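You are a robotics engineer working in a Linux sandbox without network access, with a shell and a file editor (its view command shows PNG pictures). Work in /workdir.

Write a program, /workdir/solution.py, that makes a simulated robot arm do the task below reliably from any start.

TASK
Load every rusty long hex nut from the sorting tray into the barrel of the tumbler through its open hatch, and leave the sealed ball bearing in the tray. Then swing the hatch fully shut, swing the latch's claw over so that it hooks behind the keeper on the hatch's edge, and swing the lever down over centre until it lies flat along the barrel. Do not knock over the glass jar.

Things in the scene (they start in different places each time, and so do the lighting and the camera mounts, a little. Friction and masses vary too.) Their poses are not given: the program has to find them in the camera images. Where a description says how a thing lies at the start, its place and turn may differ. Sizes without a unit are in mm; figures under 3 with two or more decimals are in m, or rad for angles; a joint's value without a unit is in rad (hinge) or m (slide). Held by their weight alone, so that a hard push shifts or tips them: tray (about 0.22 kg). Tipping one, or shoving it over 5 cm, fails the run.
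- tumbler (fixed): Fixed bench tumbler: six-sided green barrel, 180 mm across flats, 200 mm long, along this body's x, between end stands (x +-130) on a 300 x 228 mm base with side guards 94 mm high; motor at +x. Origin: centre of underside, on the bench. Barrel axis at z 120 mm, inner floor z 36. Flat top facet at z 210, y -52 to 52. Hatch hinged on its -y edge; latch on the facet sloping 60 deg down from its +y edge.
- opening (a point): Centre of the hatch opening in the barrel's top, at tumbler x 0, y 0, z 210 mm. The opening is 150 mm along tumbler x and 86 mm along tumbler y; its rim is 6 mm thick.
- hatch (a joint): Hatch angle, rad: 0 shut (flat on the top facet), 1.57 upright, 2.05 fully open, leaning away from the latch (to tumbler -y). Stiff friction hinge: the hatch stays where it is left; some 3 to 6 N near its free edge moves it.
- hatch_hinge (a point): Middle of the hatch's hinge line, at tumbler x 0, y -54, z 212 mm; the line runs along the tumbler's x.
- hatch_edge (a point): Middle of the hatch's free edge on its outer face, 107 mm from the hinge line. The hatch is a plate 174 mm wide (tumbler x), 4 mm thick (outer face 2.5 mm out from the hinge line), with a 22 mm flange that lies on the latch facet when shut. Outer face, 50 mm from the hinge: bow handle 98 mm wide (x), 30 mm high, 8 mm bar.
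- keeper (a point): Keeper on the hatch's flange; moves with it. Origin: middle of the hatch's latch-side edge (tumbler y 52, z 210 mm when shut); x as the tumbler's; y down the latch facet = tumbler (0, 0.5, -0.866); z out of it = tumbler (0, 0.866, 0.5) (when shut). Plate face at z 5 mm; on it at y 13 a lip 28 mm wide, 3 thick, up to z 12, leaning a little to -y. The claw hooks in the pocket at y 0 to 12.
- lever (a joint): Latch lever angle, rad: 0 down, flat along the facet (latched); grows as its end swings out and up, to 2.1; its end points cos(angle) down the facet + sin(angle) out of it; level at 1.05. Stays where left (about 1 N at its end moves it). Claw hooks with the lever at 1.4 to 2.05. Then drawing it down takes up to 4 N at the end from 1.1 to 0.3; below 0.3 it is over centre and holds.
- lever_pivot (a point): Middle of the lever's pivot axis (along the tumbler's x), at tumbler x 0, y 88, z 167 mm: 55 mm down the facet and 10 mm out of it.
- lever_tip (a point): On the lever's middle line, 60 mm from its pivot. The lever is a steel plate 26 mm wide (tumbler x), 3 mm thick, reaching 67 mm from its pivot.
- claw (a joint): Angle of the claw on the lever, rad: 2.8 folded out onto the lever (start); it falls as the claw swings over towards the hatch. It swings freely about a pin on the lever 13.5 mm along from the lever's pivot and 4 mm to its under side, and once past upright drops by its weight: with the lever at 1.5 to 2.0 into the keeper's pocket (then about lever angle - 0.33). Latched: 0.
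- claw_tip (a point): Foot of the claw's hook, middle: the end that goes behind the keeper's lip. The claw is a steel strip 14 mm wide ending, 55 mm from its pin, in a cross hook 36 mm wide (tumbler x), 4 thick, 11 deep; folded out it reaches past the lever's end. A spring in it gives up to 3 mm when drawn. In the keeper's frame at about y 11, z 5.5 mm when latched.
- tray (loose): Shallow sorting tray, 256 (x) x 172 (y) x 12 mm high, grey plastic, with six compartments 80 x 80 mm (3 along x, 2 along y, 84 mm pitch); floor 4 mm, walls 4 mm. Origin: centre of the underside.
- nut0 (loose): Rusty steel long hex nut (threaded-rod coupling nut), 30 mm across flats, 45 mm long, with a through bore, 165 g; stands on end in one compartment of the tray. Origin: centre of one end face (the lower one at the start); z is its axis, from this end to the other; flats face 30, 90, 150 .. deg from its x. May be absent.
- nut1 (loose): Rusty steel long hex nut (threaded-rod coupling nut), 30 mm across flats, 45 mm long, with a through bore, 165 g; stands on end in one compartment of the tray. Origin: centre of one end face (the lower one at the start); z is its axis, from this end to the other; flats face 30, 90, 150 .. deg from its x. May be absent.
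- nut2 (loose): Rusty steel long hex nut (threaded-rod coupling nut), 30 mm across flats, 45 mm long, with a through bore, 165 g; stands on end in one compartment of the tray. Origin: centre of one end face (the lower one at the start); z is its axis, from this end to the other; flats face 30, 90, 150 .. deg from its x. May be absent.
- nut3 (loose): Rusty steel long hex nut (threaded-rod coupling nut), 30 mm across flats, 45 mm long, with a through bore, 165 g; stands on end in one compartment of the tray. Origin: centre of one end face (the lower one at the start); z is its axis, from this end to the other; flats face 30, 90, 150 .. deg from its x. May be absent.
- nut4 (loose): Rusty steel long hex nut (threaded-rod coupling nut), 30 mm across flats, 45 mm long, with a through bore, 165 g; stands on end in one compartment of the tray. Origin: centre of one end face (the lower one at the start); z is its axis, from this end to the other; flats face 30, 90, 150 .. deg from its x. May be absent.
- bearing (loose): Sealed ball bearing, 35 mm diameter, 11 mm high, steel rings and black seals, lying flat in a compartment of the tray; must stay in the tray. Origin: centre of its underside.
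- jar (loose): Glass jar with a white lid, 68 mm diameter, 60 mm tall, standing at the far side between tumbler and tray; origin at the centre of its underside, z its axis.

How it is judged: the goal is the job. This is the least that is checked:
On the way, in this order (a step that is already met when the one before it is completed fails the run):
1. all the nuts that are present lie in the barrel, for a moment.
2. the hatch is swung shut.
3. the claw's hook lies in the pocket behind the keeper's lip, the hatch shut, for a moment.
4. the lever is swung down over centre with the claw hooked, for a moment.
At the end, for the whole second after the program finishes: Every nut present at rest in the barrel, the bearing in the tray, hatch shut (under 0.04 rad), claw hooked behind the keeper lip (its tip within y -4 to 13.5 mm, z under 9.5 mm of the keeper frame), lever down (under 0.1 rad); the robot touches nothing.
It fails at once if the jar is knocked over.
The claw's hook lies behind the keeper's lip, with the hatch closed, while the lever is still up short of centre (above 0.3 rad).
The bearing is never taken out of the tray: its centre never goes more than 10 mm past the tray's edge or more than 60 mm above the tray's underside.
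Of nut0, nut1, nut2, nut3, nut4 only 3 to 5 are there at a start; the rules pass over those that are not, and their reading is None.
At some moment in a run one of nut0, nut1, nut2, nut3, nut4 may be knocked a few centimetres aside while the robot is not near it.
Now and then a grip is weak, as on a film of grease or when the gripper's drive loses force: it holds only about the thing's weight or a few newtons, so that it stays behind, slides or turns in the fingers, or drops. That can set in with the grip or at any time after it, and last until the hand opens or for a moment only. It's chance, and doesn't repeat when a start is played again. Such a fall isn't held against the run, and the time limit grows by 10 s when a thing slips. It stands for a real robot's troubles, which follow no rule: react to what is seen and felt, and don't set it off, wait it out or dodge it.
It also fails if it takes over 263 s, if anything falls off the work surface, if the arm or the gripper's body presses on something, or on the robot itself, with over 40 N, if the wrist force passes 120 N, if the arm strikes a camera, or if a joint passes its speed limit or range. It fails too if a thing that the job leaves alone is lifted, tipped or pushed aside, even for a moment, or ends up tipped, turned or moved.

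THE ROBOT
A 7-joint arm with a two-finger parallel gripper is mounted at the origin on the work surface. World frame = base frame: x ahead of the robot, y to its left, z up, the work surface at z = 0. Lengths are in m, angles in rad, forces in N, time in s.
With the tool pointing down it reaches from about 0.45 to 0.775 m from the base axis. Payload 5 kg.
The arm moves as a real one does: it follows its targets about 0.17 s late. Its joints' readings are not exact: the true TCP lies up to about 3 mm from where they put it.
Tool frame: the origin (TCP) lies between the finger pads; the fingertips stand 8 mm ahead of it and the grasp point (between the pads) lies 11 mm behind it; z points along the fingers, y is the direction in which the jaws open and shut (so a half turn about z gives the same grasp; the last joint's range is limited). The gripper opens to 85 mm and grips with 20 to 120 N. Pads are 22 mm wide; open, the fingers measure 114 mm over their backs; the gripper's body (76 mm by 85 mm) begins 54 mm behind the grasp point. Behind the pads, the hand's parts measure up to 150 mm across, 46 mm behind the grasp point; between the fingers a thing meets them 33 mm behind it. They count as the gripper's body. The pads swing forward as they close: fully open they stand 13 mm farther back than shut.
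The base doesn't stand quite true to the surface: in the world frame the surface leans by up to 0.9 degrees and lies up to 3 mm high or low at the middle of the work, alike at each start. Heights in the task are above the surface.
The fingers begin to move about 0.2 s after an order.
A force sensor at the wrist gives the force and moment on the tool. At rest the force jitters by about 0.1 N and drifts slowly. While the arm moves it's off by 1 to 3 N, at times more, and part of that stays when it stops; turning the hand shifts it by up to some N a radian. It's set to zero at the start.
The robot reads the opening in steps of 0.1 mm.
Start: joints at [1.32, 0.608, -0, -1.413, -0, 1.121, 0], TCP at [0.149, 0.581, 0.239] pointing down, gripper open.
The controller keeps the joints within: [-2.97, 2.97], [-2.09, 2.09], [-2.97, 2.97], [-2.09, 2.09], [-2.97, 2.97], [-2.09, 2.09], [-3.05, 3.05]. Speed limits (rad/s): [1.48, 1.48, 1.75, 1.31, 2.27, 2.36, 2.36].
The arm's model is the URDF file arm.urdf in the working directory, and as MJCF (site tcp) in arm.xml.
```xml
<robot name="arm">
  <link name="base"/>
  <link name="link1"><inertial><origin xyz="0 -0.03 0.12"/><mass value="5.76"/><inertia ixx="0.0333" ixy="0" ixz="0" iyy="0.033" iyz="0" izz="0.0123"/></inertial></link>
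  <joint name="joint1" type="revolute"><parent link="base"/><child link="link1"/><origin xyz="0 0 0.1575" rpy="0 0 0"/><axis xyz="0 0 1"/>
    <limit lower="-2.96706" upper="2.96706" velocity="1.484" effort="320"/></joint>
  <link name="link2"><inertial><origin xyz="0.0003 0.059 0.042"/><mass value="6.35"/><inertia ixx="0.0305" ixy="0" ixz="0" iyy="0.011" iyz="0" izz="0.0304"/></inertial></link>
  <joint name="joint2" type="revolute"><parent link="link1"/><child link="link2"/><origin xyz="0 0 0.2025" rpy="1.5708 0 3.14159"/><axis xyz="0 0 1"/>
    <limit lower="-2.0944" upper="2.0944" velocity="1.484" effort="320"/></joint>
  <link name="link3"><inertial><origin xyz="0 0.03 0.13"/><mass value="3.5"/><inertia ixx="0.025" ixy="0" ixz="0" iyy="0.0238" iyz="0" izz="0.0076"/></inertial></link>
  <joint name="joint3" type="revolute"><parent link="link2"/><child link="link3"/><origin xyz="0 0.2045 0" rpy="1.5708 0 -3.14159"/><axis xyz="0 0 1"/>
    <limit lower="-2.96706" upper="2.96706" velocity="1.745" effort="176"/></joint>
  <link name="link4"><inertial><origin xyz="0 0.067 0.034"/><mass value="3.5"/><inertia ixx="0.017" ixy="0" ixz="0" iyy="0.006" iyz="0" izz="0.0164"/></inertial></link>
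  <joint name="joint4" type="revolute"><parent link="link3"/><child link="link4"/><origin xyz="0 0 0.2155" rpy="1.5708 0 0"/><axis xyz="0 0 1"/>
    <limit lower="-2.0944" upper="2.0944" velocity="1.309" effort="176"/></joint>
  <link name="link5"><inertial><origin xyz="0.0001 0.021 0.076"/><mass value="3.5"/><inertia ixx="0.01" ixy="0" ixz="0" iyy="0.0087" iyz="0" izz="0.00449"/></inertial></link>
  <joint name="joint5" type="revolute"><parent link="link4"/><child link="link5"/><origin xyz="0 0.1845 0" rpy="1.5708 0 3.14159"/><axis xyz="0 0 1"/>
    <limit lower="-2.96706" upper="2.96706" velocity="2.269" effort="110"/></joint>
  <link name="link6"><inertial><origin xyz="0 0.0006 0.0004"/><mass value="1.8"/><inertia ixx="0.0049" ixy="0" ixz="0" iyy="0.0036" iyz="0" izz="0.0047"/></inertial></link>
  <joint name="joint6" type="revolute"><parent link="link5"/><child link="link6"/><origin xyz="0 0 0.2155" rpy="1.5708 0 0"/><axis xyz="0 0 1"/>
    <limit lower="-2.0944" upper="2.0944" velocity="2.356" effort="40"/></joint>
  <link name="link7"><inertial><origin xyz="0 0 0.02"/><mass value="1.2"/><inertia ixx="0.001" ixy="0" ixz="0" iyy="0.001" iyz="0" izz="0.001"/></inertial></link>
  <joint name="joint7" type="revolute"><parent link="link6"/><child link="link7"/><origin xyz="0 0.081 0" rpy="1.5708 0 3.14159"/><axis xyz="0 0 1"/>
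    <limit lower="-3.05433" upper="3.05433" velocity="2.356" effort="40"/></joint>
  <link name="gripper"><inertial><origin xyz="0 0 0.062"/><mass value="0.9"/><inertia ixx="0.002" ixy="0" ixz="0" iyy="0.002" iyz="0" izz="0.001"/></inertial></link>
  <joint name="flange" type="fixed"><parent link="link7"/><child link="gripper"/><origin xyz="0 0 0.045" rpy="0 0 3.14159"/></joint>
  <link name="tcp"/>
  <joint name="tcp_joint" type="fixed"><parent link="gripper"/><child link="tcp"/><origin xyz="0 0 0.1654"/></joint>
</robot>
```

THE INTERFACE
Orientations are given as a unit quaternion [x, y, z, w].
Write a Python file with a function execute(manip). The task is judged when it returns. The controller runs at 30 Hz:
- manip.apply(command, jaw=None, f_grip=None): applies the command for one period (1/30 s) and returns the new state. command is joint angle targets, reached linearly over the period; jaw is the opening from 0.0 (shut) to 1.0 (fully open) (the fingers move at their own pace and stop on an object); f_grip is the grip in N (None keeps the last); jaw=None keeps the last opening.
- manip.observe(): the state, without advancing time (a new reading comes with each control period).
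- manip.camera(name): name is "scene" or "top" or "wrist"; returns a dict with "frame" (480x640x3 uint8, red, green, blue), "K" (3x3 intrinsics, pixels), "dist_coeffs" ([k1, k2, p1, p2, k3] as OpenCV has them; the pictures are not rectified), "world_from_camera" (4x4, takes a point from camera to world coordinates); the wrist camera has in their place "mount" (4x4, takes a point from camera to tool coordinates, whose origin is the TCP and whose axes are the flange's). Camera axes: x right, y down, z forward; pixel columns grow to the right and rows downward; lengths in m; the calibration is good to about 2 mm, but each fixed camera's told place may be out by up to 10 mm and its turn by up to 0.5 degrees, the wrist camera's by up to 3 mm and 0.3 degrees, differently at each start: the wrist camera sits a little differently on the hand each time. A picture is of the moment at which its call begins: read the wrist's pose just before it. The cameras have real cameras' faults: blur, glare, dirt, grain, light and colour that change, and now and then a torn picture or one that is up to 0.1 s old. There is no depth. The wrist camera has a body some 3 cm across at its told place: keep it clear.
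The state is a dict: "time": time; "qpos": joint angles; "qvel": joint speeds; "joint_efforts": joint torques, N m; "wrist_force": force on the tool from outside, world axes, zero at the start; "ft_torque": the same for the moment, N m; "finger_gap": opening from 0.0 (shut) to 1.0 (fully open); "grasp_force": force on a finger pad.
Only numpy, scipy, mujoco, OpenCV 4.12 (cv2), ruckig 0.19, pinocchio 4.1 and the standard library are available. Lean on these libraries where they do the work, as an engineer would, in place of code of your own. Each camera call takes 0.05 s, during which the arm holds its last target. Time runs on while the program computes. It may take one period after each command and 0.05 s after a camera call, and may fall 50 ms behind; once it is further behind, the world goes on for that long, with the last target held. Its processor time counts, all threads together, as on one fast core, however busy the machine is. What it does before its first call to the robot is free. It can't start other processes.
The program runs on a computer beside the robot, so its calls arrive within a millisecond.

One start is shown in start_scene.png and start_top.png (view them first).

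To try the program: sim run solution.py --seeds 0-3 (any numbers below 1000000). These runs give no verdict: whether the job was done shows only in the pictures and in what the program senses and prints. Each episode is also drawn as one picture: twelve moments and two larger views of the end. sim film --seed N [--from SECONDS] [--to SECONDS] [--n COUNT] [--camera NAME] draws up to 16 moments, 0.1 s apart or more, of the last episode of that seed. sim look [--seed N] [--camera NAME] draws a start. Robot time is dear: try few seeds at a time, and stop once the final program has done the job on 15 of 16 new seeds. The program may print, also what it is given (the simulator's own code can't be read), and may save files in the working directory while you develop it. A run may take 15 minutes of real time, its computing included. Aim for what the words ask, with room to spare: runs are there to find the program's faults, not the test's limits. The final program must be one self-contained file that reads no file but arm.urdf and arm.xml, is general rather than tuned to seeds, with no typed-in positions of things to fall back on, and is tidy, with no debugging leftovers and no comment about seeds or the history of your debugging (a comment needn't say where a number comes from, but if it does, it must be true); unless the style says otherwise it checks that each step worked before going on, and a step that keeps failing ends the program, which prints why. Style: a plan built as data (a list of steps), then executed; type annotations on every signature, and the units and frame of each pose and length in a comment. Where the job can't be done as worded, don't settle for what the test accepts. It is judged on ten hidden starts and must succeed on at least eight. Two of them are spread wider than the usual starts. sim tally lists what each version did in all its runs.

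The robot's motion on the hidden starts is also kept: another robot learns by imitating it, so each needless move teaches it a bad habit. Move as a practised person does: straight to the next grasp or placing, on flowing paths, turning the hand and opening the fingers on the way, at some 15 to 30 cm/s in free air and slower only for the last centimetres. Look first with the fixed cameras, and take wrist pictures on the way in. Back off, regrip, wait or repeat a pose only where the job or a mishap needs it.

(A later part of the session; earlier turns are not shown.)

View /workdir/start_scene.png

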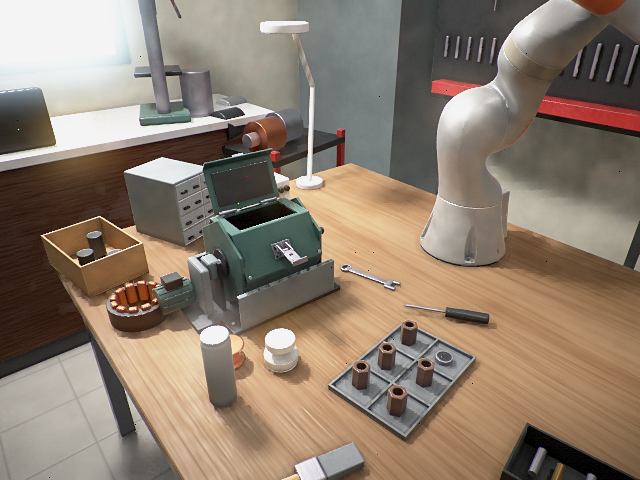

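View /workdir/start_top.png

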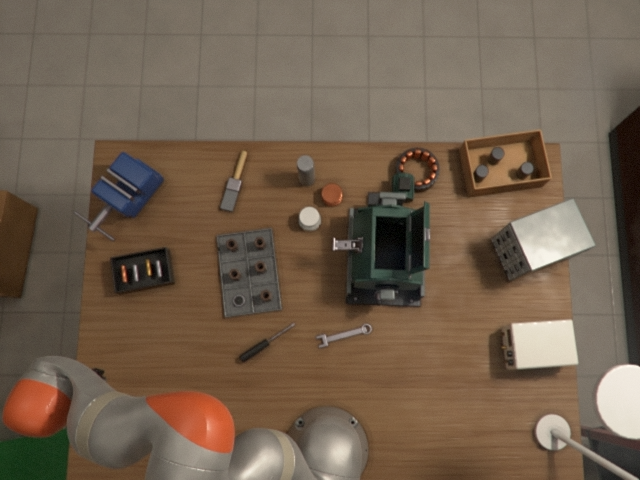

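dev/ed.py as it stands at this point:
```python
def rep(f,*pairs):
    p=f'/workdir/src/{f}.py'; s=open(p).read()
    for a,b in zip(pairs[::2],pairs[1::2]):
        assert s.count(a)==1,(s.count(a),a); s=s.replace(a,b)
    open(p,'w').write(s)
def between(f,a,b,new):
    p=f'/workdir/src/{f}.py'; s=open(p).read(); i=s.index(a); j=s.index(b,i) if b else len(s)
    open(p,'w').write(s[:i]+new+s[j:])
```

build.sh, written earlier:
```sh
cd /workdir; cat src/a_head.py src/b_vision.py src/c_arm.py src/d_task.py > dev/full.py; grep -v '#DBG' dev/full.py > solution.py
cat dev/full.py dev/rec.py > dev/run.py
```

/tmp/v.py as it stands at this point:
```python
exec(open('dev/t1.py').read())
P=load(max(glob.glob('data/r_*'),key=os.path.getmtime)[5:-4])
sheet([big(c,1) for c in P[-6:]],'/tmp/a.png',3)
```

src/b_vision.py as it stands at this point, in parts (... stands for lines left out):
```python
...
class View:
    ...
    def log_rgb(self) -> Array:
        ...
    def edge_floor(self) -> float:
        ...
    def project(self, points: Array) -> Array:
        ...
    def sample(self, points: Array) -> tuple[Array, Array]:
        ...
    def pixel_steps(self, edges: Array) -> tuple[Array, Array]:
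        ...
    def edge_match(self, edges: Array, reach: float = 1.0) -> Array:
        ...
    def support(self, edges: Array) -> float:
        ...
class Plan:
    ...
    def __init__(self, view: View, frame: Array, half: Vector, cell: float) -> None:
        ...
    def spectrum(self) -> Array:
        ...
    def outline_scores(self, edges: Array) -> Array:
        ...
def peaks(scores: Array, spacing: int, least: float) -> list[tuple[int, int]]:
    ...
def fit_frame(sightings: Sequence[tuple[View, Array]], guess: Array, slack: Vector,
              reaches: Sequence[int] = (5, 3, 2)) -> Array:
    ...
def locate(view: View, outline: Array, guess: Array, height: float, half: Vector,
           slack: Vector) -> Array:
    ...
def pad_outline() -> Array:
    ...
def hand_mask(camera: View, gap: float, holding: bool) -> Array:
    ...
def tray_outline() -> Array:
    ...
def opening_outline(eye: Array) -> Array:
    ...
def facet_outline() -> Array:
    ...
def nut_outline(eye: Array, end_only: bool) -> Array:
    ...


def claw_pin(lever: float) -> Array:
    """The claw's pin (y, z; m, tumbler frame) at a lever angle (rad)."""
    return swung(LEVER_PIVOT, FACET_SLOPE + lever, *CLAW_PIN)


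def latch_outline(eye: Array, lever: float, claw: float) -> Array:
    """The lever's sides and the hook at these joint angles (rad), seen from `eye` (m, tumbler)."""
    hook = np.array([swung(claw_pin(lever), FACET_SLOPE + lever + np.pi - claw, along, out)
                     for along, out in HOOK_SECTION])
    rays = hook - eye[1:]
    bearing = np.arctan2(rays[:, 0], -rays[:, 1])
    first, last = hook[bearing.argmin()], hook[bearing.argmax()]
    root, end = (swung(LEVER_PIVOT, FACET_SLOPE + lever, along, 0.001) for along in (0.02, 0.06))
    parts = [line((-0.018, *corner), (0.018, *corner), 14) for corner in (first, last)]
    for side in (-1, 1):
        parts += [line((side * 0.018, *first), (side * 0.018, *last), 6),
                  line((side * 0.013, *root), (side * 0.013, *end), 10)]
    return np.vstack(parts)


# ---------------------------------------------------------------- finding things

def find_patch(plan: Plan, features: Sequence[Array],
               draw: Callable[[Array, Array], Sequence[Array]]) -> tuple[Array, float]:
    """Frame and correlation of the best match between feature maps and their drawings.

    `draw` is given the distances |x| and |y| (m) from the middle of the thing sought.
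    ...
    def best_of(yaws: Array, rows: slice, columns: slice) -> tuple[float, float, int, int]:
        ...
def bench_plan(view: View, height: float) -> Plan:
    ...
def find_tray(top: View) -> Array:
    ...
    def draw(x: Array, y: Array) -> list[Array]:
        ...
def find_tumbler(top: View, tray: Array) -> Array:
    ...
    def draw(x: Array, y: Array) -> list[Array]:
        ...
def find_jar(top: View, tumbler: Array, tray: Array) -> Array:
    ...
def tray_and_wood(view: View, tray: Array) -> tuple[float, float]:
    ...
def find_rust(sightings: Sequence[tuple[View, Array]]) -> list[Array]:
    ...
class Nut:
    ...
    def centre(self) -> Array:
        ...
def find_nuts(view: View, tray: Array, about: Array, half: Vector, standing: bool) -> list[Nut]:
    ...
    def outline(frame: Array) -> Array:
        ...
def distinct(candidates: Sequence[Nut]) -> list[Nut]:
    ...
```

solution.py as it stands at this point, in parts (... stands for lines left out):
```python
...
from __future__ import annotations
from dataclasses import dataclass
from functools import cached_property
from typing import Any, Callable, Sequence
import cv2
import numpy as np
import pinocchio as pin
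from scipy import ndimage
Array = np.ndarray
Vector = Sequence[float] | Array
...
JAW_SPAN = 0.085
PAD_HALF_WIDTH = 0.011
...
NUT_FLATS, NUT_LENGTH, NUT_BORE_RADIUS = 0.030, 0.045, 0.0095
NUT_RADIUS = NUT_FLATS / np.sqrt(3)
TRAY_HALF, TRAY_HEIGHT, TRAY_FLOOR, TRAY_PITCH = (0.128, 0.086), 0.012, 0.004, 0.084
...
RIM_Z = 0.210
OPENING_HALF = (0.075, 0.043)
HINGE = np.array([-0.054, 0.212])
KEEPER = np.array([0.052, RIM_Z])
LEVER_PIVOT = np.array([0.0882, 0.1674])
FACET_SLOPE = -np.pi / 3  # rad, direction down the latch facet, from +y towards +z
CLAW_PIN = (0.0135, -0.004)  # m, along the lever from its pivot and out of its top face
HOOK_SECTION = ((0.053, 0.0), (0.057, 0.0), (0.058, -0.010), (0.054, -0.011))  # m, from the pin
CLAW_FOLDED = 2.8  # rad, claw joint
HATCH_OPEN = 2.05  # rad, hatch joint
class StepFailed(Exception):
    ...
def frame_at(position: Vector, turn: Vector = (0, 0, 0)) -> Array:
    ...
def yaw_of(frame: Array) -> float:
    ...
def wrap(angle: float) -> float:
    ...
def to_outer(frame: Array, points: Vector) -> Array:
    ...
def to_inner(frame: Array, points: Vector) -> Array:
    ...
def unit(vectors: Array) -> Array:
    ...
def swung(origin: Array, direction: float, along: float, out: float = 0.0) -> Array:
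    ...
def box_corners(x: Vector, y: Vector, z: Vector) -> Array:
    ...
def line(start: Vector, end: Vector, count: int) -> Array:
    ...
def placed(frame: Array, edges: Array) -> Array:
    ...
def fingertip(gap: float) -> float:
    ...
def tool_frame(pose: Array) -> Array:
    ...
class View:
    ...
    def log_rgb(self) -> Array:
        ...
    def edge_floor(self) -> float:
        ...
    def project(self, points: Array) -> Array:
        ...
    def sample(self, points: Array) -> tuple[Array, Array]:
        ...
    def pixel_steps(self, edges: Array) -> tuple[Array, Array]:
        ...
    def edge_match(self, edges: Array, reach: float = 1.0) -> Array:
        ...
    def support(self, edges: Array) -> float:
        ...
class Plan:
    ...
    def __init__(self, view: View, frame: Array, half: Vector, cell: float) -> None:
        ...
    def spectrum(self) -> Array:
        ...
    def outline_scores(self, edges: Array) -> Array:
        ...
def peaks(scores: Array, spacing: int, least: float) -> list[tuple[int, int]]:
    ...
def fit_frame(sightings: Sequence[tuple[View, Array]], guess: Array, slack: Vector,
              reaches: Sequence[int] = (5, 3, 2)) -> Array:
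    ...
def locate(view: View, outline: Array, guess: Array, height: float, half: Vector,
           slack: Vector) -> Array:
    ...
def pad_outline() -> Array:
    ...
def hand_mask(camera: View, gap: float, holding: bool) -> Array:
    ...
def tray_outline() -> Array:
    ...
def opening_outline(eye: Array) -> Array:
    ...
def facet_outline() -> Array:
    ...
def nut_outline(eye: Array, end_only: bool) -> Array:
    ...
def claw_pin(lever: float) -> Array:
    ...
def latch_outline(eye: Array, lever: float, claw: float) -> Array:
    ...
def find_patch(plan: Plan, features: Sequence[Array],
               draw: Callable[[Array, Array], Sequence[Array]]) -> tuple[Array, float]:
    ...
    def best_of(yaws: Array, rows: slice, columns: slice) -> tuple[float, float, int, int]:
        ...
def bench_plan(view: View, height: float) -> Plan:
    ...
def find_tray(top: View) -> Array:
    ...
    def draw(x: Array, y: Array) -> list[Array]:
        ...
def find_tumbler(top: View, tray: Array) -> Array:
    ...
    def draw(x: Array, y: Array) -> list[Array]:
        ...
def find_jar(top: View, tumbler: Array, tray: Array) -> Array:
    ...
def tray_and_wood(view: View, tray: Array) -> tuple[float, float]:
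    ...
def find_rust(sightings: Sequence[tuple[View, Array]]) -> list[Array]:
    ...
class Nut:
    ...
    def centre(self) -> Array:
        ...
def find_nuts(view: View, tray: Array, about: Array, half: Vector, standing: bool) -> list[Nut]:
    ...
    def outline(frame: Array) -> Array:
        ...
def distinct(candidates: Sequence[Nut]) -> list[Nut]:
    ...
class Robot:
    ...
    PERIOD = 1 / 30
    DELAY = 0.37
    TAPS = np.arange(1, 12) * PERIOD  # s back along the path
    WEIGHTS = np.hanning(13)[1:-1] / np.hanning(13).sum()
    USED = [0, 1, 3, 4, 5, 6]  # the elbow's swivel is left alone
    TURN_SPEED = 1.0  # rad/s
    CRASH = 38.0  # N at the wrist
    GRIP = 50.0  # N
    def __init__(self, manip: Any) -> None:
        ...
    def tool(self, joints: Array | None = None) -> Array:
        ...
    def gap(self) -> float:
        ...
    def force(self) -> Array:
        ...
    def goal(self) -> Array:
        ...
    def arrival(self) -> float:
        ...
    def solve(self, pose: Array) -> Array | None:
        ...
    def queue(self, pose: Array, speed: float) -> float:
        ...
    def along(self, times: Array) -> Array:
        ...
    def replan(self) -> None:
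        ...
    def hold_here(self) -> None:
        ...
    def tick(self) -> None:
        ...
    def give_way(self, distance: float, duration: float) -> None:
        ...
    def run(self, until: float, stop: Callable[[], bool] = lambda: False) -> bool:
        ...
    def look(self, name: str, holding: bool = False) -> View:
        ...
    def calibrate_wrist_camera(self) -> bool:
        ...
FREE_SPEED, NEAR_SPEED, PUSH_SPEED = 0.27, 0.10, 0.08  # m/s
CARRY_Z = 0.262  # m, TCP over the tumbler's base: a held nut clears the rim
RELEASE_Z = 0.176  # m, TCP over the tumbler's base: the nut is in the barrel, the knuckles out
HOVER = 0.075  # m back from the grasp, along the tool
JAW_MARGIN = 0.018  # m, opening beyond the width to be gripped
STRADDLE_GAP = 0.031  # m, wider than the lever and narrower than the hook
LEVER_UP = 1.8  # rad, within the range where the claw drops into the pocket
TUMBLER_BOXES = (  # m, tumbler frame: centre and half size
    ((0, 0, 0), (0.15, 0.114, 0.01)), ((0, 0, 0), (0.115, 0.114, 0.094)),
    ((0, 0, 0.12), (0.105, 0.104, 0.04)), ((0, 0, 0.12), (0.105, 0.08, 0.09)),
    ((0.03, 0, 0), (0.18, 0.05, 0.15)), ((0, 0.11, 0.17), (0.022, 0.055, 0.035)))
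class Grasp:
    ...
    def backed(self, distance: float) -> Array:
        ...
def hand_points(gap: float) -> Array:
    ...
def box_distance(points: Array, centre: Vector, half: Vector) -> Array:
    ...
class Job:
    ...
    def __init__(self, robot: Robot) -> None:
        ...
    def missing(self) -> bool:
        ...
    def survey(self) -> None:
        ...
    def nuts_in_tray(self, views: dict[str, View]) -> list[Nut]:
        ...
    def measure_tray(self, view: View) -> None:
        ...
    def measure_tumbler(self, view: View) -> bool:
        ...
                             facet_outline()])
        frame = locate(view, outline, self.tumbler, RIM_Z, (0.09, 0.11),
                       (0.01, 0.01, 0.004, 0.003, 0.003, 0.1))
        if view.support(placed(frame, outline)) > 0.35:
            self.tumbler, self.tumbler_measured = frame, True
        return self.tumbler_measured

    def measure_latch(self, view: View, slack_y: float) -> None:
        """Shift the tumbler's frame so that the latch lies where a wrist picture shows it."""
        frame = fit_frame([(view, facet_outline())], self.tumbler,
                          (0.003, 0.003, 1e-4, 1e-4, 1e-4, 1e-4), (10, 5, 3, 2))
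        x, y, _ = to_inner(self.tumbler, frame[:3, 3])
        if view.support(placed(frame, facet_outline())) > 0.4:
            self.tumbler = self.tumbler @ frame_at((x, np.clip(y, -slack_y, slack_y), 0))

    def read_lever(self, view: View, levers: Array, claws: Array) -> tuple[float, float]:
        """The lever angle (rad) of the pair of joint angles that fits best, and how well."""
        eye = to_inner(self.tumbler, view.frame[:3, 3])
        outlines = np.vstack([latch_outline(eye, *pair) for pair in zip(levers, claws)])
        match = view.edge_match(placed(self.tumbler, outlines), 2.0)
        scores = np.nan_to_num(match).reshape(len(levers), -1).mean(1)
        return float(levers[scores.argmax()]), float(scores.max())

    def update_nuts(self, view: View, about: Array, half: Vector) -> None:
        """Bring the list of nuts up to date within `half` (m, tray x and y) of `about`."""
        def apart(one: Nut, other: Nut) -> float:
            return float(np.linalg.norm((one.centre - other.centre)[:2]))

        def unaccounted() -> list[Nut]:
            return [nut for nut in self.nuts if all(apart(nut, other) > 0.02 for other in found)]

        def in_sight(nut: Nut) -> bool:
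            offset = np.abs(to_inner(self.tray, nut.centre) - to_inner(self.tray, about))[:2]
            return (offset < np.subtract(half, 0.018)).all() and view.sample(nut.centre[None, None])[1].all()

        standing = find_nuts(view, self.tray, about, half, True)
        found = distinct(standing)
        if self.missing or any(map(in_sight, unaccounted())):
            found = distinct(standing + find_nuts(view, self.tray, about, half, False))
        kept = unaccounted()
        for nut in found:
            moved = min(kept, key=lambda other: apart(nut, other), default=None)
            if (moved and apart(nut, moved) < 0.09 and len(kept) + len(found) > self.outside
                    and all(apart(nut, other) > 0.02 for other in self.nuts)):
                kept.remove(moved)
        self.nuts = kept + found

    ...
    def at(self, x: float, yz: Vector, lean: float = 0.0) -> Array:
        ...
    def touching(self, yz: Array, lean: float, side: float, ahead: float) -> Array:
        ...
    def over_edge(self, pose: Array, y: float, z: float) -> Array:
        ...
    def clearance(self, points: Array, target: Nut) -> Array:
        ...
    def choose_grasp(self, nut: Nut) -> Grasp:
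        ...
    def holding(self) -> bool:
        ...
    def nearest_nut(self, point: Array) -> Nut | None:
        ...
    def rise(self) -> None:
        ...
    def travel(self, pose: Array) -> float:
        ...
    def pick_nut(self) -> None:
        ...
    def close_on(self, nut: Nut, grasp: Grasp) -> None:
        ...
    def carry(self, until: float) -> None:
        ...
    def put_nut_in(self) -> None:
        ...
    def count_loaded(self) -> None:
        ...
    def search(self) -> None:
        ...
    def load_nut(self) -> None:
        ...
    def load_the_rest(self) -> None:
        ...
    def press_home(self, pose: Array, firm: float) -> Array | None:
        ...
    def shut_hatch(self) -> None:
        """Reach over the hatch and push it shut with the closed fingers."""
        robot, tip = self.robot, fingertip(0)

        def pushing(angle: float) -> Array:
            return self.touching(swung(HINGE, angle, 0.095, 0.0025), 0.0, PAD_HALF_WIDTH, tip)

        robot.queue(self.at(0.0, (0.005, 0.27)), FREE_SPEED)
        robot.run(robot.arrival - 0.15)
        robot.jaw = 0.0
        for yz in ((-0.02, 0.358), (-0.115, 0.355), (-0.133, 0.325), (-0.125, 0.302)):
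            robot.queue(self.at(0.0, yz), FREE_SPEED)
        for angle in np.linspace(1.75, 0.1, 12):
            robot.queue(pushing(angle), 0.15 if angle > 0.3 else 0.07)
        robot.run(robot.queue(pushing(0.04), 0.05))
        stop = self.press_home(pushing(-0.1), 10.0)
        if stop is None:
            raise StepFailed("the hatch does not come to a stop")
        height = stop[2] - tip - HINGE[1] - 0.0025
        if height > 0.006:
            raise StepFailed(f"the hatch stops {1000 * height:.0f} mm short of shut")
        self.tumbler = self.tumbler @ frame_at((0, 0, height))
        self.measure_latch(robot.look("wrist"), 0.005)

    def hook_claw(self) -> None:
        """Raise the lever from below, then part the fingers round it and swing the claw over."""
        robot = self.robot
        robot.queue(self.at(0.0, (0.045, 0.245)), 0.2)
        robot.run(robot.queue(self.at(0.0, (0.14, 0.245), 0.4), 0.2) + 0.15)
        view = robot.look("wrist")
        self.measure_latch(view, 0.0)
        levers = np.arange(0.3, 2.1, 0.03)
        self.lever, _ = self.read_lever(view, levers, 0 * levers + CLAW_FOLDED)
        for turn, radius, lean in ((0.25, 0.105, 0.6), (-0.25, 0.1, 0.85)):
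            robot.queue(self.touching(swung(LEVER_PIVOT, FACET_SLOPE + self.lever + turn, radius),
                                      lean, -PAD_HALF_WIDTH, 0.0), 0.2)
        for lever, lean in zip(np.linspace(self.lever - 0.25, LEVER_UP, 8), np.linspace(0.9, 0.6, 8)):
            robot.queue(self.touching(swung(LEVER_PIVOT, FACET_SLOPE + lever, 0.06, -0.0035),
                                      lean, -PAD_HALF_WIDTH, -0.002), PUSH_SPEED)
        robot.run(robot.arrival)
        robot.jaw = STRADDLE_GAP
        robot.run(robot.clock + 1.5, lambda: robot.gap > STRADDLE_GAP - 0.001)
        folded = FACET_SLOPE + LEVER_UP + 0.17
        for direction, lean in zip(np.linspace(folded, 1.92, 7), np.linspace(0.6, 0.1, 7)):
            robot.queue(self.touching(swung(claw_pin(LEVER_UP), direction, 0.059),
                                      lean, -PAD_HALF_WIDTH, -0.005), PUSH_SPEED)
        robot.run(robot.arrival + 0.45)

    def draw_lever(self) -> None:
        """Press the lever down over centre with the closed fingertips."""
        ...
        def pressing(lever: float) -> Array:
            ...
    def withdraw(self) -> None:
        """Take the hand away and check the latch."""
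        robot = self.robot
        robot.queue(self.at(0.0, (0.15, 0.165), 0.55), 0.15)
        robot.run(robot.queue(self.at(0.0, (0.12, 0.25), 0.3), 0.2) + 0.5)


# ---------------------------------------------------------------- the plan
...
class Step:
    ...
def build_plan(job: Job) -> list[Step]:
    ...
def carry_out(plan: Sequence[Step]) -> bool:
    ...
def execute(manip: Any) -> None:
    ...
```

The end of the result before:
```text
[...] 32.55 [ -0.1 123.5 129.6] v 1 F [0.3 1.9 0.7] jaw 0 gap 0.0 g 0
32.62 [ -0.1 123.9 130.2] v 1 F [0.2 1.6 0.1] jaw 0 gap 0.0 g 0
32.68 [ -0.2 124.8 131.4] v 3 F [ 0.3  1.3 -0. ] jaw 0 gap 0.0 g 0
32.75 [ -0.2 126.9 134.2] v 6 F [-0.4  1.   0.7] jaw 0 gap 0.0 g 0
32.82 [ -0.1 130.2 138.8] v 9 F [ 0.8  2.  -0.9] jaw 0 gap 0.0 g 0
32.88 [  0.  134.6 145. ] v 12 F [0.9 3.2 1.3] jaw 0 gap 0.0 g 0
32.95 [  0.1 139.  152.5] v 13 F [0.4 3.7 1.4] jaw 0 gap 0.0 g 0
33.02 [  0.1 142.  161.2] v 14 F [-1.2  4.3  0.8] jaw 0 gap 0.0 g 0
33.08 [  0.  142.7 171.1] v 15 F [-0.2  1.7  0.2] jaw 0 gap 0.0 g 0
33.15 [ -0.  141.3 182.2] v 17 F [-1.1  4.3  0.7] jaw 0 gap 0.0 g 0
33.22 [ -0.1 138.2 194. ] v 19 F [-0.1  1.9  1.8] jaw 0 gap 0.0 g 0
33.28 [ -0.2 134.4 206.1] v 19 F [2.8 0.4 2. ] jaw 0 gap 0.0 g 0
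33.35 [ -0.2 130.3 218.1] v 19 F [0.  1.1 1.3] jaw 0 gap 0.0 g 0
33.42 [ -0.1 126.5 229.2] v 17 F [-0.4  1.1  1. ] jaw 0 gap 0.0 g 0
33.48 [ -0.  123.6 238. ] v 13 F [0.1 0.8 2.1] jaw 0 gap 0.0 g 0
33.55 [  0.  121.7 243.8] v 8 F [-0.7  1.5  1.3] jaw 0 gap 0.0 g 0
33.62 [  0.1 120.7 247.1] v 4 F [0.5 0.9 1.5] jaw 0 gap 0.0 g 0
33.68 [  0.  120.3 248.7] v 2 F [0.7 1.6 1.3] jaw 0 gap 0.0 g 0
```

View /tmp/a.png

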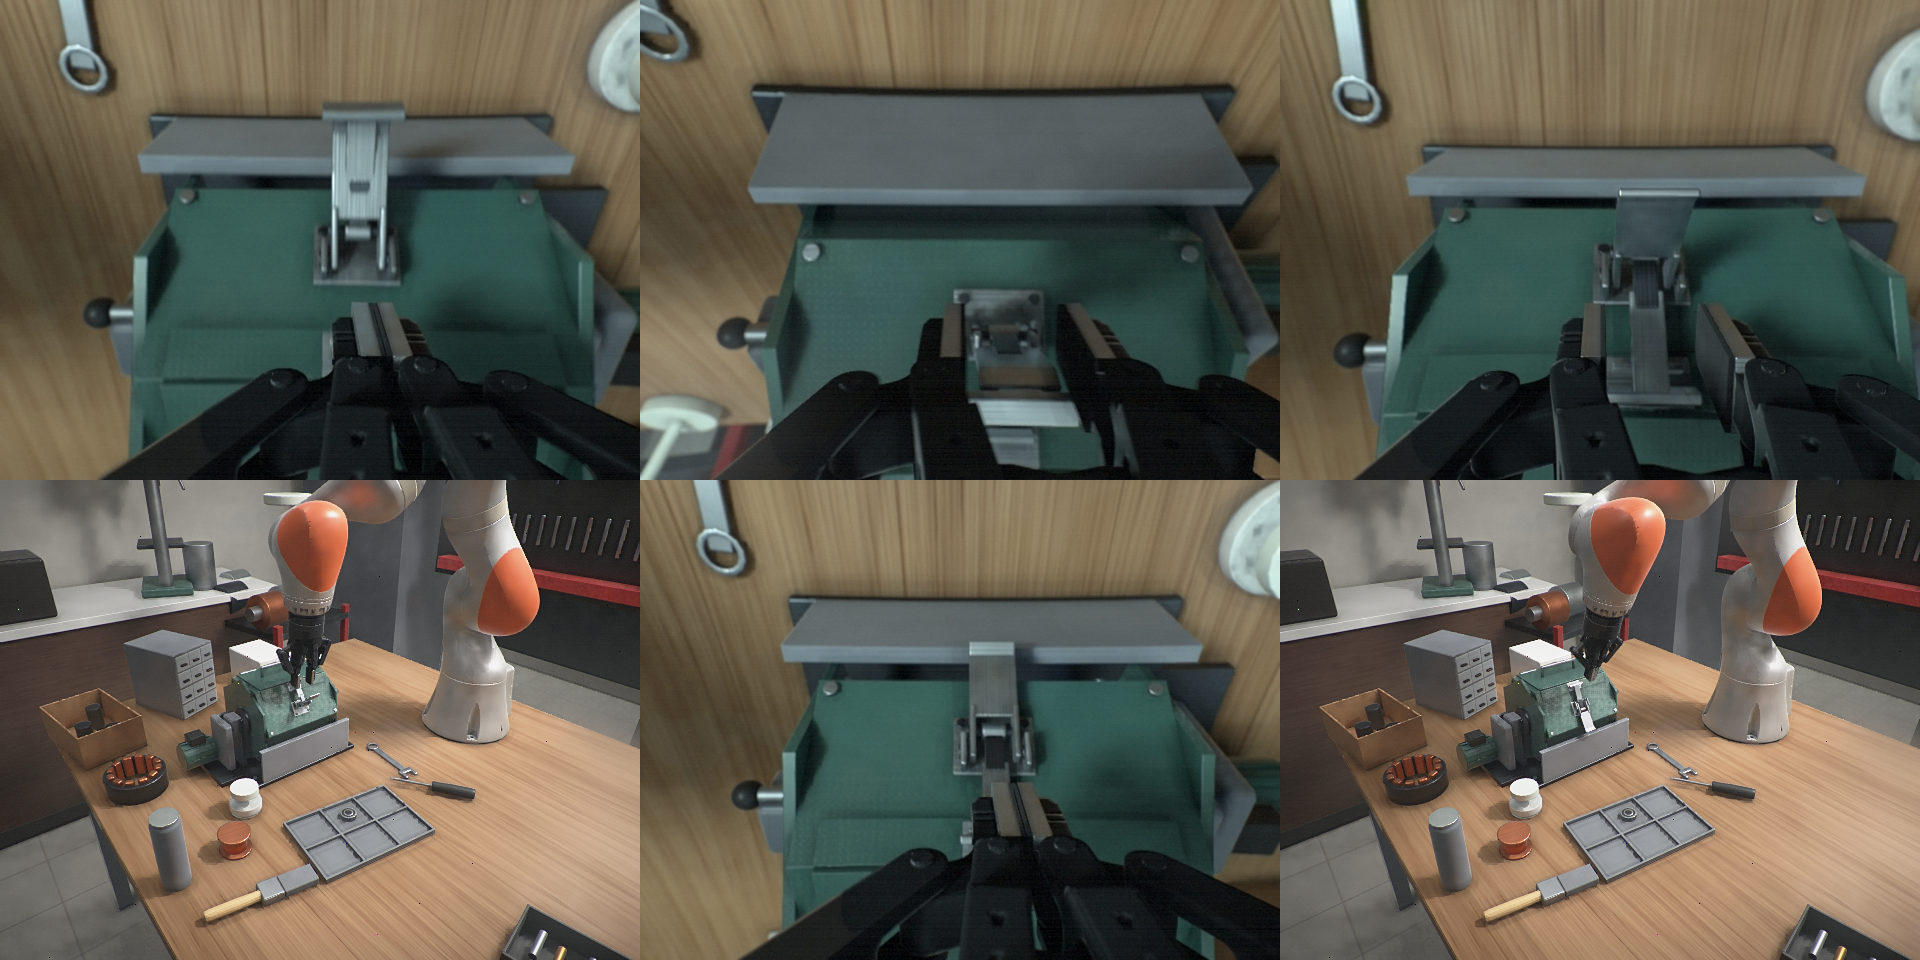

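```bash
cd /workdir; cat > /tmp/v.py <<'E'
exec(open('dev/t1.py').read())
P=load('r_21990026');tum=P[-1]['tum'];ims=[]
W=[c for c in P if c['name']=='wrist'][-5:]
for c,(l,k) in zip(W,[(.75,2.8),(.75,2.8),(1.8,2.8),(1.8,1.47),(0,0)]):
    v=V(c);im=big(c,4);im=(255*(im/255.)**.6).astype(np.uint8)
    f=fit_frame([(v,facet_outline())],tum,(.003,.003,1e-4,1e-4,1e-4,1e-4),(10,5,3,2));print(to_inner(tum,f[:3,3])*1000,v.support(placed(f,facet_outline())))
    dots(im,v,placed(tum,facet_outline()),s=4);dots(im,v,placed(tum,latch_outline(to_inner(tum,v.frame[:3,3]),l,k)),(0,255,255),s=4)
    u=(v.project(to_outer(tum,[(0,.09,.175)]))[0]*4).astype(int).clip(500,1420);ims.append(im[u[1]-500:u[1]+500,u[0]-320:u[0]+320])
sheet(ims,'/tmp/a.png',3)
E
python /tmp/v.py
```

View /tmp/a.png

```text
[1.885 0.01  0.002] 0.6887603998184204
[-0.02  -0.725 -0.015] 0.8748807311058044
[ 0.179 -2.831  0.014] 0.5111433863639832
[ 0.3   -0.751  0.005] 0.6519912481307983
[ 0.101 -1.615 -0.001] 0.7852956056594849
```

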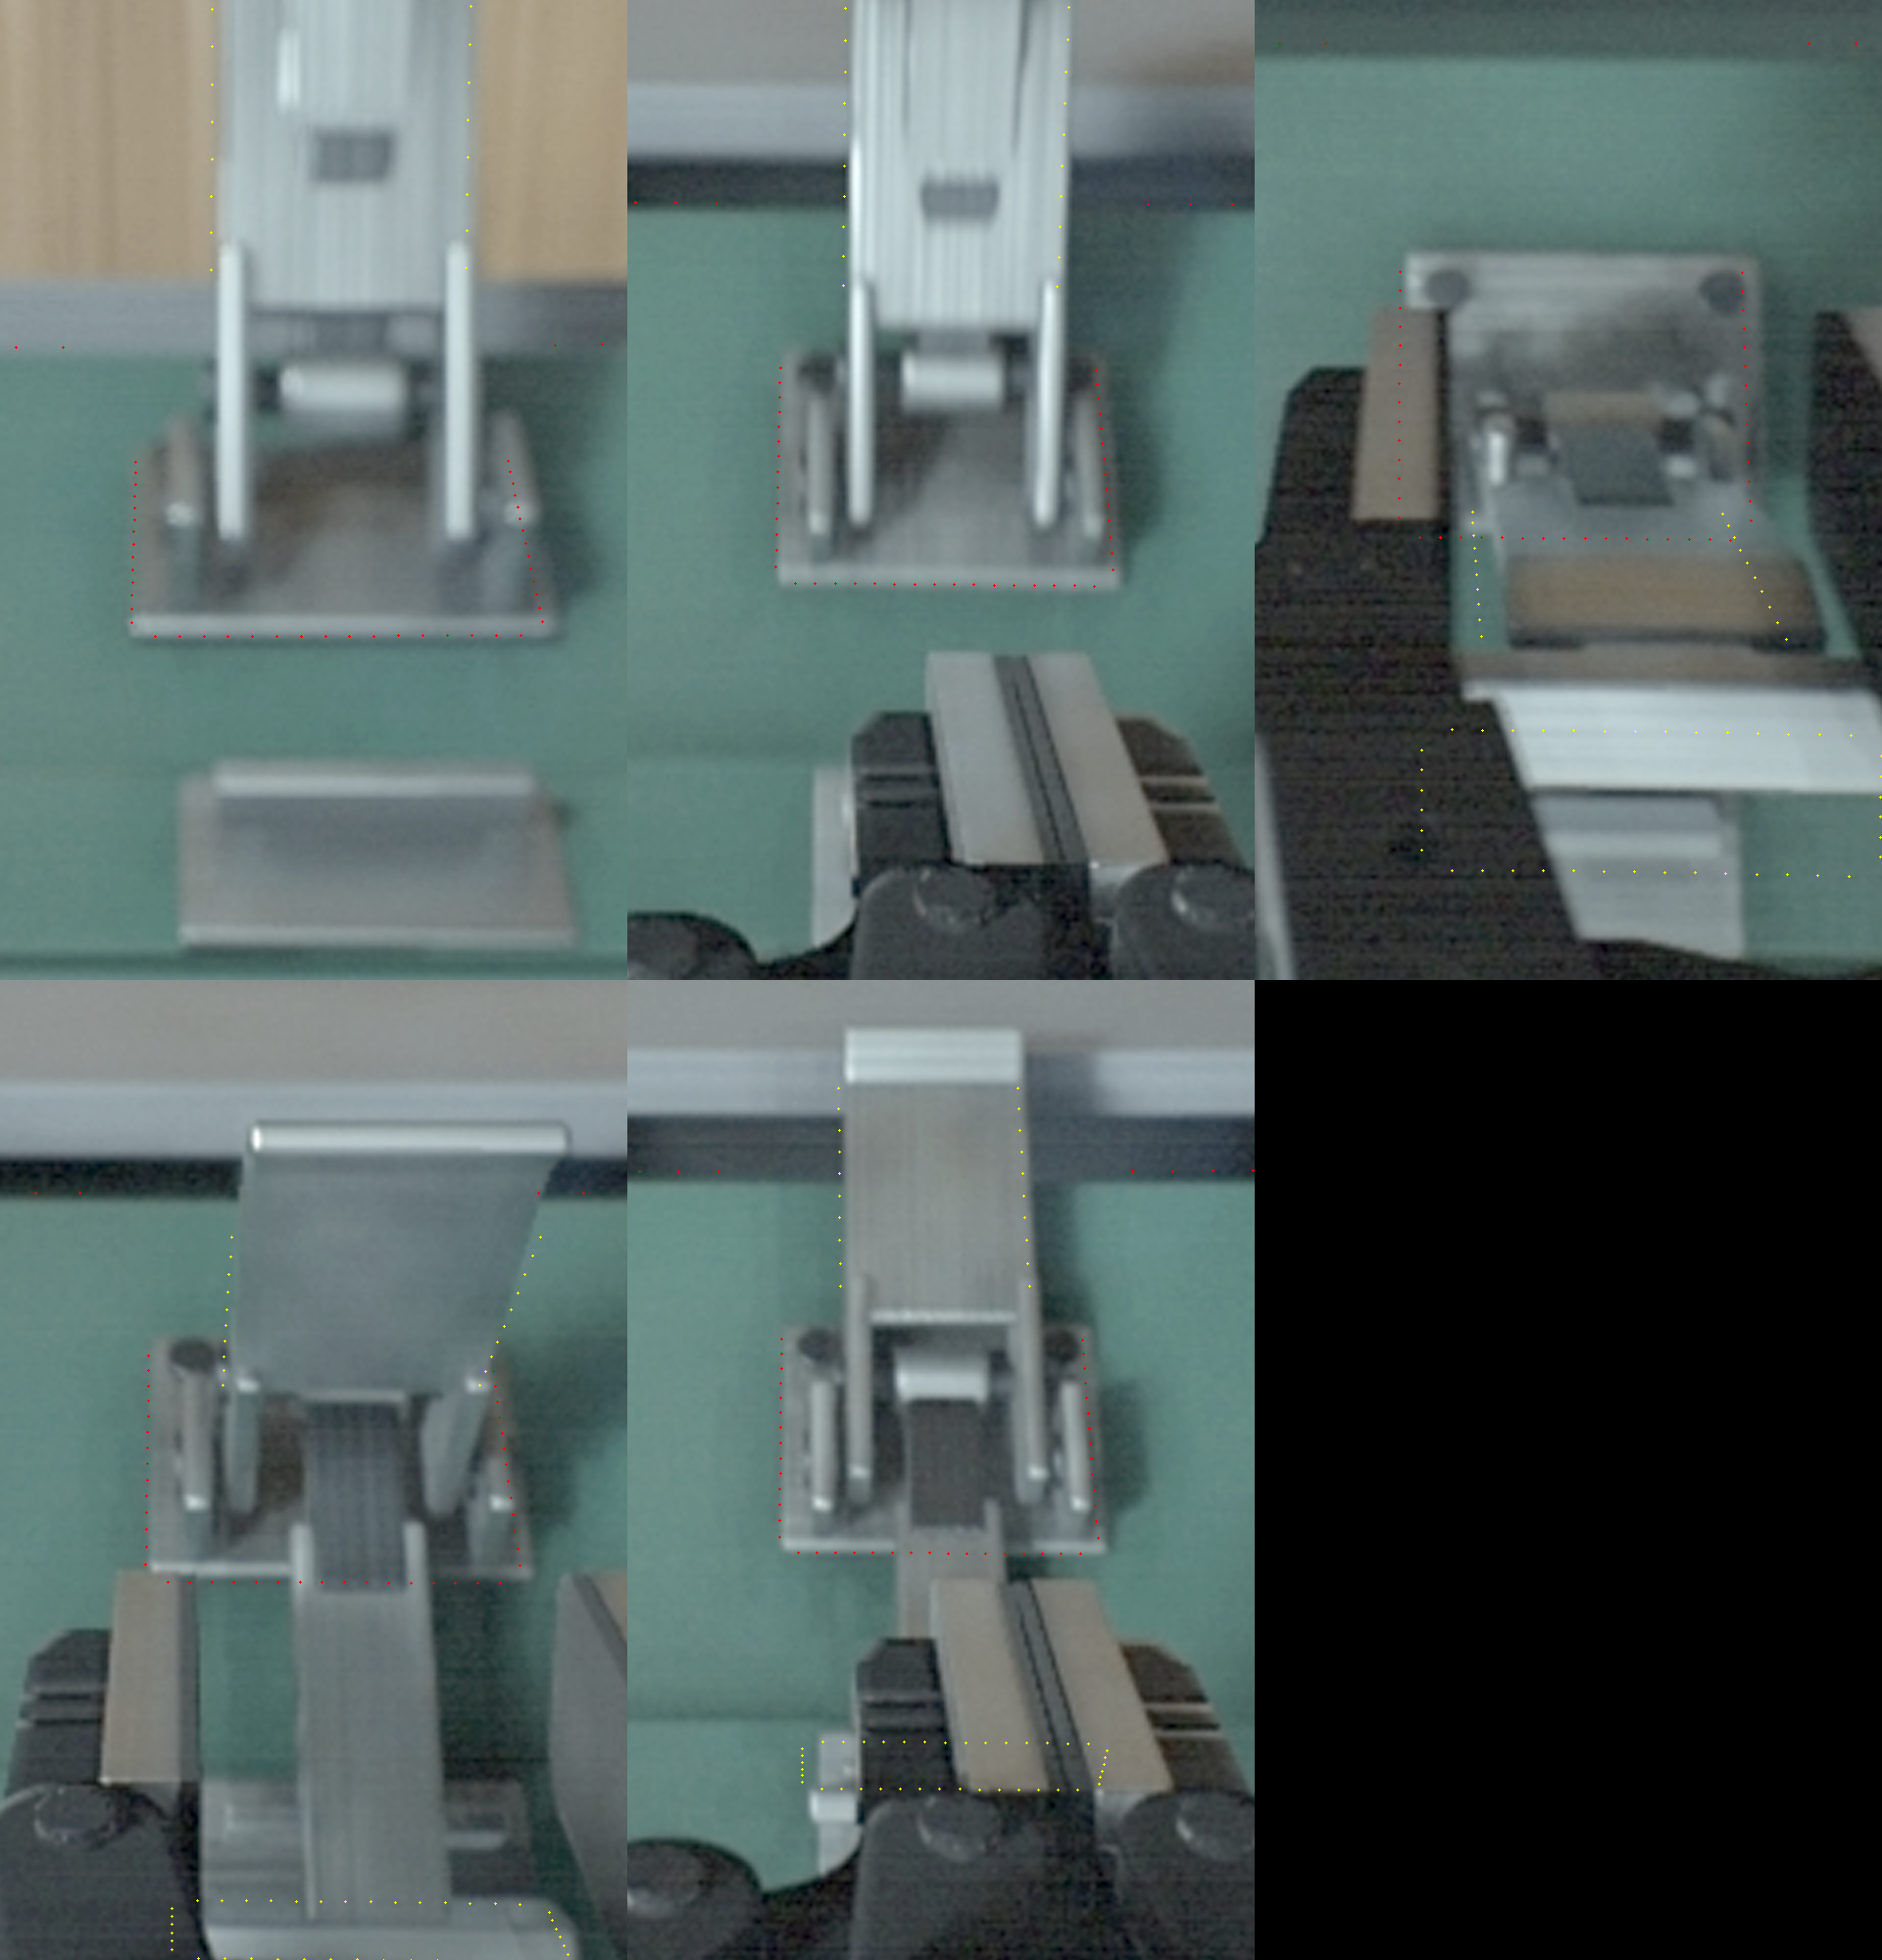

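```bash
cd /workdir; sed -i 's/0\.0212, \*/0.022, */g' src/b_vision.py; python - <<'E'
import sys; sys.path.insert(0,'dev')
from ed import *
between('b_vision','def latch_outline','# ---------------------------------------------------------------- finding','''def lever_outline(lever: float) -> Array:
    """The lever's sides and end (tumbler frame) at a lever angle (rad)."""
    root, bend, end = (swung(LEVER_PIVOT, FACET_SLOPE + lever, *point)
                       for point in ((0.02, 0.002), (0.06, 0.0), (0.067, 0.002)))
    return np.vstack([line((-0.013, *end), (0.013, *end), 10),
                      *(line((x, *root), (x, *bend), 12) for x in (-0.013, 0.013))])


def claw_outline(eye: Array, lever: float, claw: float, drawn: float = 0.0) -> Array:
    """The claw's strip and hook (tumbler frame), seen from `eye` (m, tumbler frame).

    `lever` and `claw` are joint angles (rad); `drawn` is how far the claw's spring gives (m).
    """
    pin_at, direction = claw_pin(lever), FACET_SLOPE + lever + np.pi - claw
    hook = np.array([swung(pin_at, direction, along + drawn, out) for along, out in HOOK_SECTION])
    bearing = np.arctan2(hook[:, 0] - eye[1], eye[2] - hook[:, 1])
    first, last = hook[bearing.argmin()], hook[bearing.argmax()]
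    strip = [swung(pin_at, direction, along, -0.01) for along in (0.028, 0.052)]
    parts = [line((-0.018, *corner), (0.018, *corner), 14) for corner in (first, last)]
    for side in (-1, 1):
        parts += [line((side * 0.018, *first), (side * 0.018, *last), 5),
                  line((side * 0.007, *strip[0]), (side * 0.007, *strip[1]), 8)]
    return np.vstack(parts)


''')
between('d_task','    def measure_latch','    def update_nuts','''    def measure_latch(self, view: View, outline: Array, most_y: float) -> None:
        """Shift the tumbler's frame onto an outline's picture, by at most `most_y` (m) in y."""
        frame = fit_frame([(view, outline)], self.tumbler,
                          (0.003, 0.003, 1e-4, 1e-4, 1e-4, 1e-4), (10, 5, 3, 2))
        x, y, _ = to_inner(self.tumbler, frame[:3, 3])
        print("latch", 1000 * to_inner(self.tumbler, frame[:3, 3]), view.support(placed(frame, outline)))  #DBG
        if view.support(placed(frame, outline)) > 0.4:
            self.tumbler = self.tumbler @ frame_at((x, np.clip(y, -most_y, most_y), 0))

    def read_latch(self, view: View, levers: Array, hooked: bool) -> tuple[float, float]:
        """Which of the lever angles (rad) fits best, the claw hooked or folded, and how well."""
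        eye = to_inner(self.tumbler, view.frame[:3, 3])
        outlines = [part for lever in levers for part in (
            lever_outline(lever), claw_outline(eye, lever, lever - 0.33 if hooked else CLAW_FOLDED))]
        match = view.edge_match(placed(self.tumbler, np.vstack(outlines)), 2.5)
        scores = np.nan_to_num(match).reshape(len(levers), -1).mean(1)
        print("lever", hooked, levers[scores.argmax()], scores.max())  #DBG
        return float(levers[scores.argmax()]), float(scores.max())

''')
rep('d_task','self.measure_latch(robot.look("wrist"), 0.005)','self.measure_latch(robot.look("wrist"), facet_outline(), 0.005)','''        self.measure_latch(view, 0.0)
        levers = np.arange(0.3, 2.1, 0.03)
        self.lever, _ = self.read_lever(view, levers, 0 * levers + CLAW_FOLDED)
''','''        self.lever, _ = self.read_latch(view, np.arange(0.3, 2.1, 0.03), False)
        self.measure_latch(view, np.vstack([facet_outline(), lever_outline(self.lever)]), 0.0)
''','''        robot.run(robot.arrival + 0.45)
        robot.look("wrist")  #DBG
        robot.look("scene")  #DBG
''','''        robot.run(robot.arrival + 0.4)
        view = robot.look("wrist")
        self.read_latch(view, np.arange(1.2, 2.1, 0.03), False)
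        self.read_latch(view, np.arange(1.2, 2.1, 0.03), True)
''','''        robot.run(robot.queue(self.at(0.0, (0.12, 0.25), 0.3), 0.2) + 0.5)
        robot.look("wrist")  #DBG
        robot.look("scene")  #DBG
''','''        robot.jaw = JAW_SPAN
        robot.run(robot.queue(self.at(0.0, (0.11, 0.24), 0.3), 0.2) + 0.6)
        robot.look("wrist")  #DBG
''')
E
sh dev/build.sh; sim run dev/run.py --seeds 3-6 | grep -v ' grip \| loaded$'
```

```text
seed 3: ran (40.88 s, 0.07 s of it while the program computed)
  peaks (forces smoothed over 0.04 s; joint_speed as a share of its limit): {'wrist_N': 27.59, 'joint_speed': 0.57}
  printed:
    tray [-0.006  0.008 -0.008] 0.795163094997406
    2.7 nuts [(618, 125, 18, 'S', 0.86), (531, 129, 18, 'S', 0.8), (536, 221, 18, 'S', 0.78), (439, 140, 18, 'S', 0.73)] 0
    3.2 nuts [(619, 125, 18, 'S', 0.87), (532, 129, 18, 'S', 0.84)] 2
    tumbler [6.312 1.815 4.981] [0.    0.001 1.   ] [ 0.504 -0.223 -0.003] 0.8518332839012146
    9.6 nuts [(531, 225, 18, 'S', 0.77), (615, 126, 18, 'S', 0.75), (436, 142, 18, 'S', 0.73)] 0
    10.0 nuts [(614, 124, 19, 'S', 0.79)] 2
    16.0 nuts [(537, 223, 18, 'S', 0.84), (442, 142, 18, 'S', 0.71)] 0
    16.4 nuts [(443, 140, 18, 'S', 0.85)] 1
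    22.7 nuts [(535, 220, 18, 'S', 0.81)] 0
    23.0 nuts [(536, 219, 19, 'S', 0.83)] 0
    30.9 press [-3.818  2.012 21.042] [  0.112  29.748 223.25 ]
    latch [ 0.042  0.448 -0.004] 0.7330148220062256
    lever False 1.1099999999999992 0.54298806
    latch [-0.059 -0.112  0.005] 0.8436923027038574
    lever False 1.7400000000000004 0.413737
    lever True 1.7700000000000005 0.5116163
    38.1 press [-5.021 10.99  13.527] [  0.125 122.758 128.788]
    Done: 4 nuts loaded, hatch shut, latch fastened.
    r_22010605
seed 4: ran (45.54 s, 0.19 s of it while the program computed)
  peaks (forces smoothed over 0.04 s; joint_speed as a share of its limit): {'wrist_N': 23.72, 'joint_speed': 0.5}
  printed:
    tray [0.007 0.003 0.001] 0.7612767219543457
    3.0 nuts [(601, 70, 27, 'S', 0.75), (440, 86, 28, 'S', 0.73), (514, 70, 27, 'S', 0.67), (608, 150, 27, 'S', 0.61)] 1
    3.7 nuts [(602, 70, 27, 'S', 0.83), (515, 70, 27, 'S', 0.75), (607, 151, 27, 'S', 0.73)] 2
    tumbler [ 3.93  -2.879 -3.46 ] [ 0.    -0.005  1.   ] [ 0.568 -0.157 -0.002] 0.8601184487342834
    9.6 nuts [(439, 88, 28, 'S', 0.83), (514, 71, 28, 'S', 0.69), (604, 152, 27, 'S', 0.65), (525, 168, 28, 'S', 0.58)] 0
    9.9 nuts [(439, 88, 27, 'S', 0.86), (606, 150, 27, 'S', 0.83), (514, 71, 27, 'S', 0.79)] 1
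    15.4 nuts [(438, 88, 28, 'S', 0.73), (525, 168, 28, 'S', 0.72)] 1
    15.7 nuts [(526, 167, 27, 'S', 0.86), (439, 89, 28, 'S', 0.79)] 1
    21.4 nuts [(607, 150, 27, 'S', 0.67), (529, 167, 27, 'S', 0.65)] 0
    21.7 nuts [(607, 150, 27, 'S', 0.83), (529, 167, 28, 'S', 0.81)] 0
    27.4 nuts [(529, 166, 27, 'S', 0.69)] 0
    27.7 nuts [(529, 167, 28, 'S', 0.8)] 0
    35.2 press [-3.308  0.107 18.365] [  0.12   29.738 223.251]
    latch [0.396 0.662 0.002] 0.7845007181167603
    lever False 0.8399999999999994 0.7555138
    latch [ 0.256 -0.715  0.007] 0.8555223941802979
    lever False 1.7700000000000005 0.43723556
    lever True 1.8000000000000005 0.66370916
    42.8 press [-0.15   8.223 10.443] [  0.083 123.115 129.037]
    Done: 5 nuts loaded, hatch shut, latch fastened.
    r_22011061
seed 5: ran (35.1 s)
  peaks (forces smoothed over 0.04 s; joint_speed as a share of its limit): {'wrist_N': 23.65, 'joint_speed': 0.49}
  printed:
    tray [-0.002  0.001 -0.002] 0.8766797780990601
    2.4 nuts [(535, 218, 24, 'S', 0.83), (454, 232, 24, 'S', 0.82), (378, 321, 24, 'S', 0.72)] 0
    2.8 nuts [(454, 232, 24, 'S', 0.87), (535, 218, 24, 'S', 0.86)] 1
    tumbler [ 4.741 -0.754  0.053] [-0.     0.001  1.   ] [ 0.558 -0.134 -0.002] 0.8245737552642822
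    9.3 nuts [(377, 331, 24, 'S', 0.78), (452, 240, 24, 'S', 0.76)] 0
    9.7 nuts [(455, 231, 24, 'S', 0.88), (377, 323, 24, 'S', 0.86)] 0
    10.0 nuts [(455, 231, 24, 'S', 0.9), (377, 323, 24, 'S', 0.9)] 0
    16.6 nuts [(378, 323, 24, 'S', 0.78)] 0
    17.0 nuts [(378, 322, 24, 'S', 0.86)] 0
    25.0 press [-3.425  0.016 17.78 ] [  0.101  29.759 223.196]
    latch [ 0.254  0.523 -0.007] 0.7659631967544556
    lever False 1.0199999999999994 0.59839666
    latch [-0.044 -0.195 -0.002] 0.7934479713439941
    lever False 1.7400000000000004 0.42199802
    lever True 1.7100000000000004 0.5838657
    32.4 press [-1.822 10.887 11.104] [  0.121 123.206 129.087]
    Done: 3 nuts loaded, hatch shut, latch fastened.
    r_22008074
seed 6: ran (35.0 s, 0.07 s of it while the program computed)
  peaks (forces smoothed over 0.04 s; joint_speed as a share of its limit): {'wrist_N': 28.63, 'joint_speed': 0.54}
  printed:
    tray [-0.     0.005 -0.001] 0.8007037043571472
    2.8 nuts [(427, 246, 26, 'S', 0.78), (519, 245, 25, 'S', 0.75), (610, 160, 25, 'S', 0.65)] 0
    3.2 nuts [(519, 246, 25, 'S', 0.84), (611, 159, 26, 'S', 0.71)] 1
    tumbler [-2.101 -2.879 -1.129] [0. 0. 1.] [ 0.528 -0.119 -0.002] 0.7264026999473572
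    9.4 nuts [(426, 260, 26, 'S', 0.66)] 1
    9.7 nuts [(520, 245, 25, 'S', 0.8), (427, 246, 25, 'S', 0.77)] 0
    15.9 nuts [(426, 246, 25, 'S', 0.56)] 0
    16.2 nuts [(428, 246, 26, 'S', 0.83)] 0
    16.6 nuts [(428, 247, 26, 'S', 0.83)] 0
    24.6 press [-4.947  1.422 22.343] [  0.16   29.796 222.865]
    latch [ 2.531  4.567 -0.001] 0.6670318245887756
    lever False 0.7799999999999996 0.7423994
    latch [ 0.343 -0.88  -0.009] 0.7686653137207031
    lever False 1.7100000000000004 0.40712816
    lever True 1.7100000000000004 0.6197319
    32.2 press [-3.79   8.405 11.573] [  0.126 123.143 129.042]
    Done: 3 nuts loaded, hatch shut, latch fastened.
    r_22008566
seed 3 drawn, picture: /workdir/pics/film_27_3.png
seed 4 drawn, picture: /workdir/pics/film_27_4.png
seed 5 drawn, picture: /workdir/pics/film_27_5.png
seed 6 drawn, picture: /workdir/pics/film_27_6.png
4 run
```

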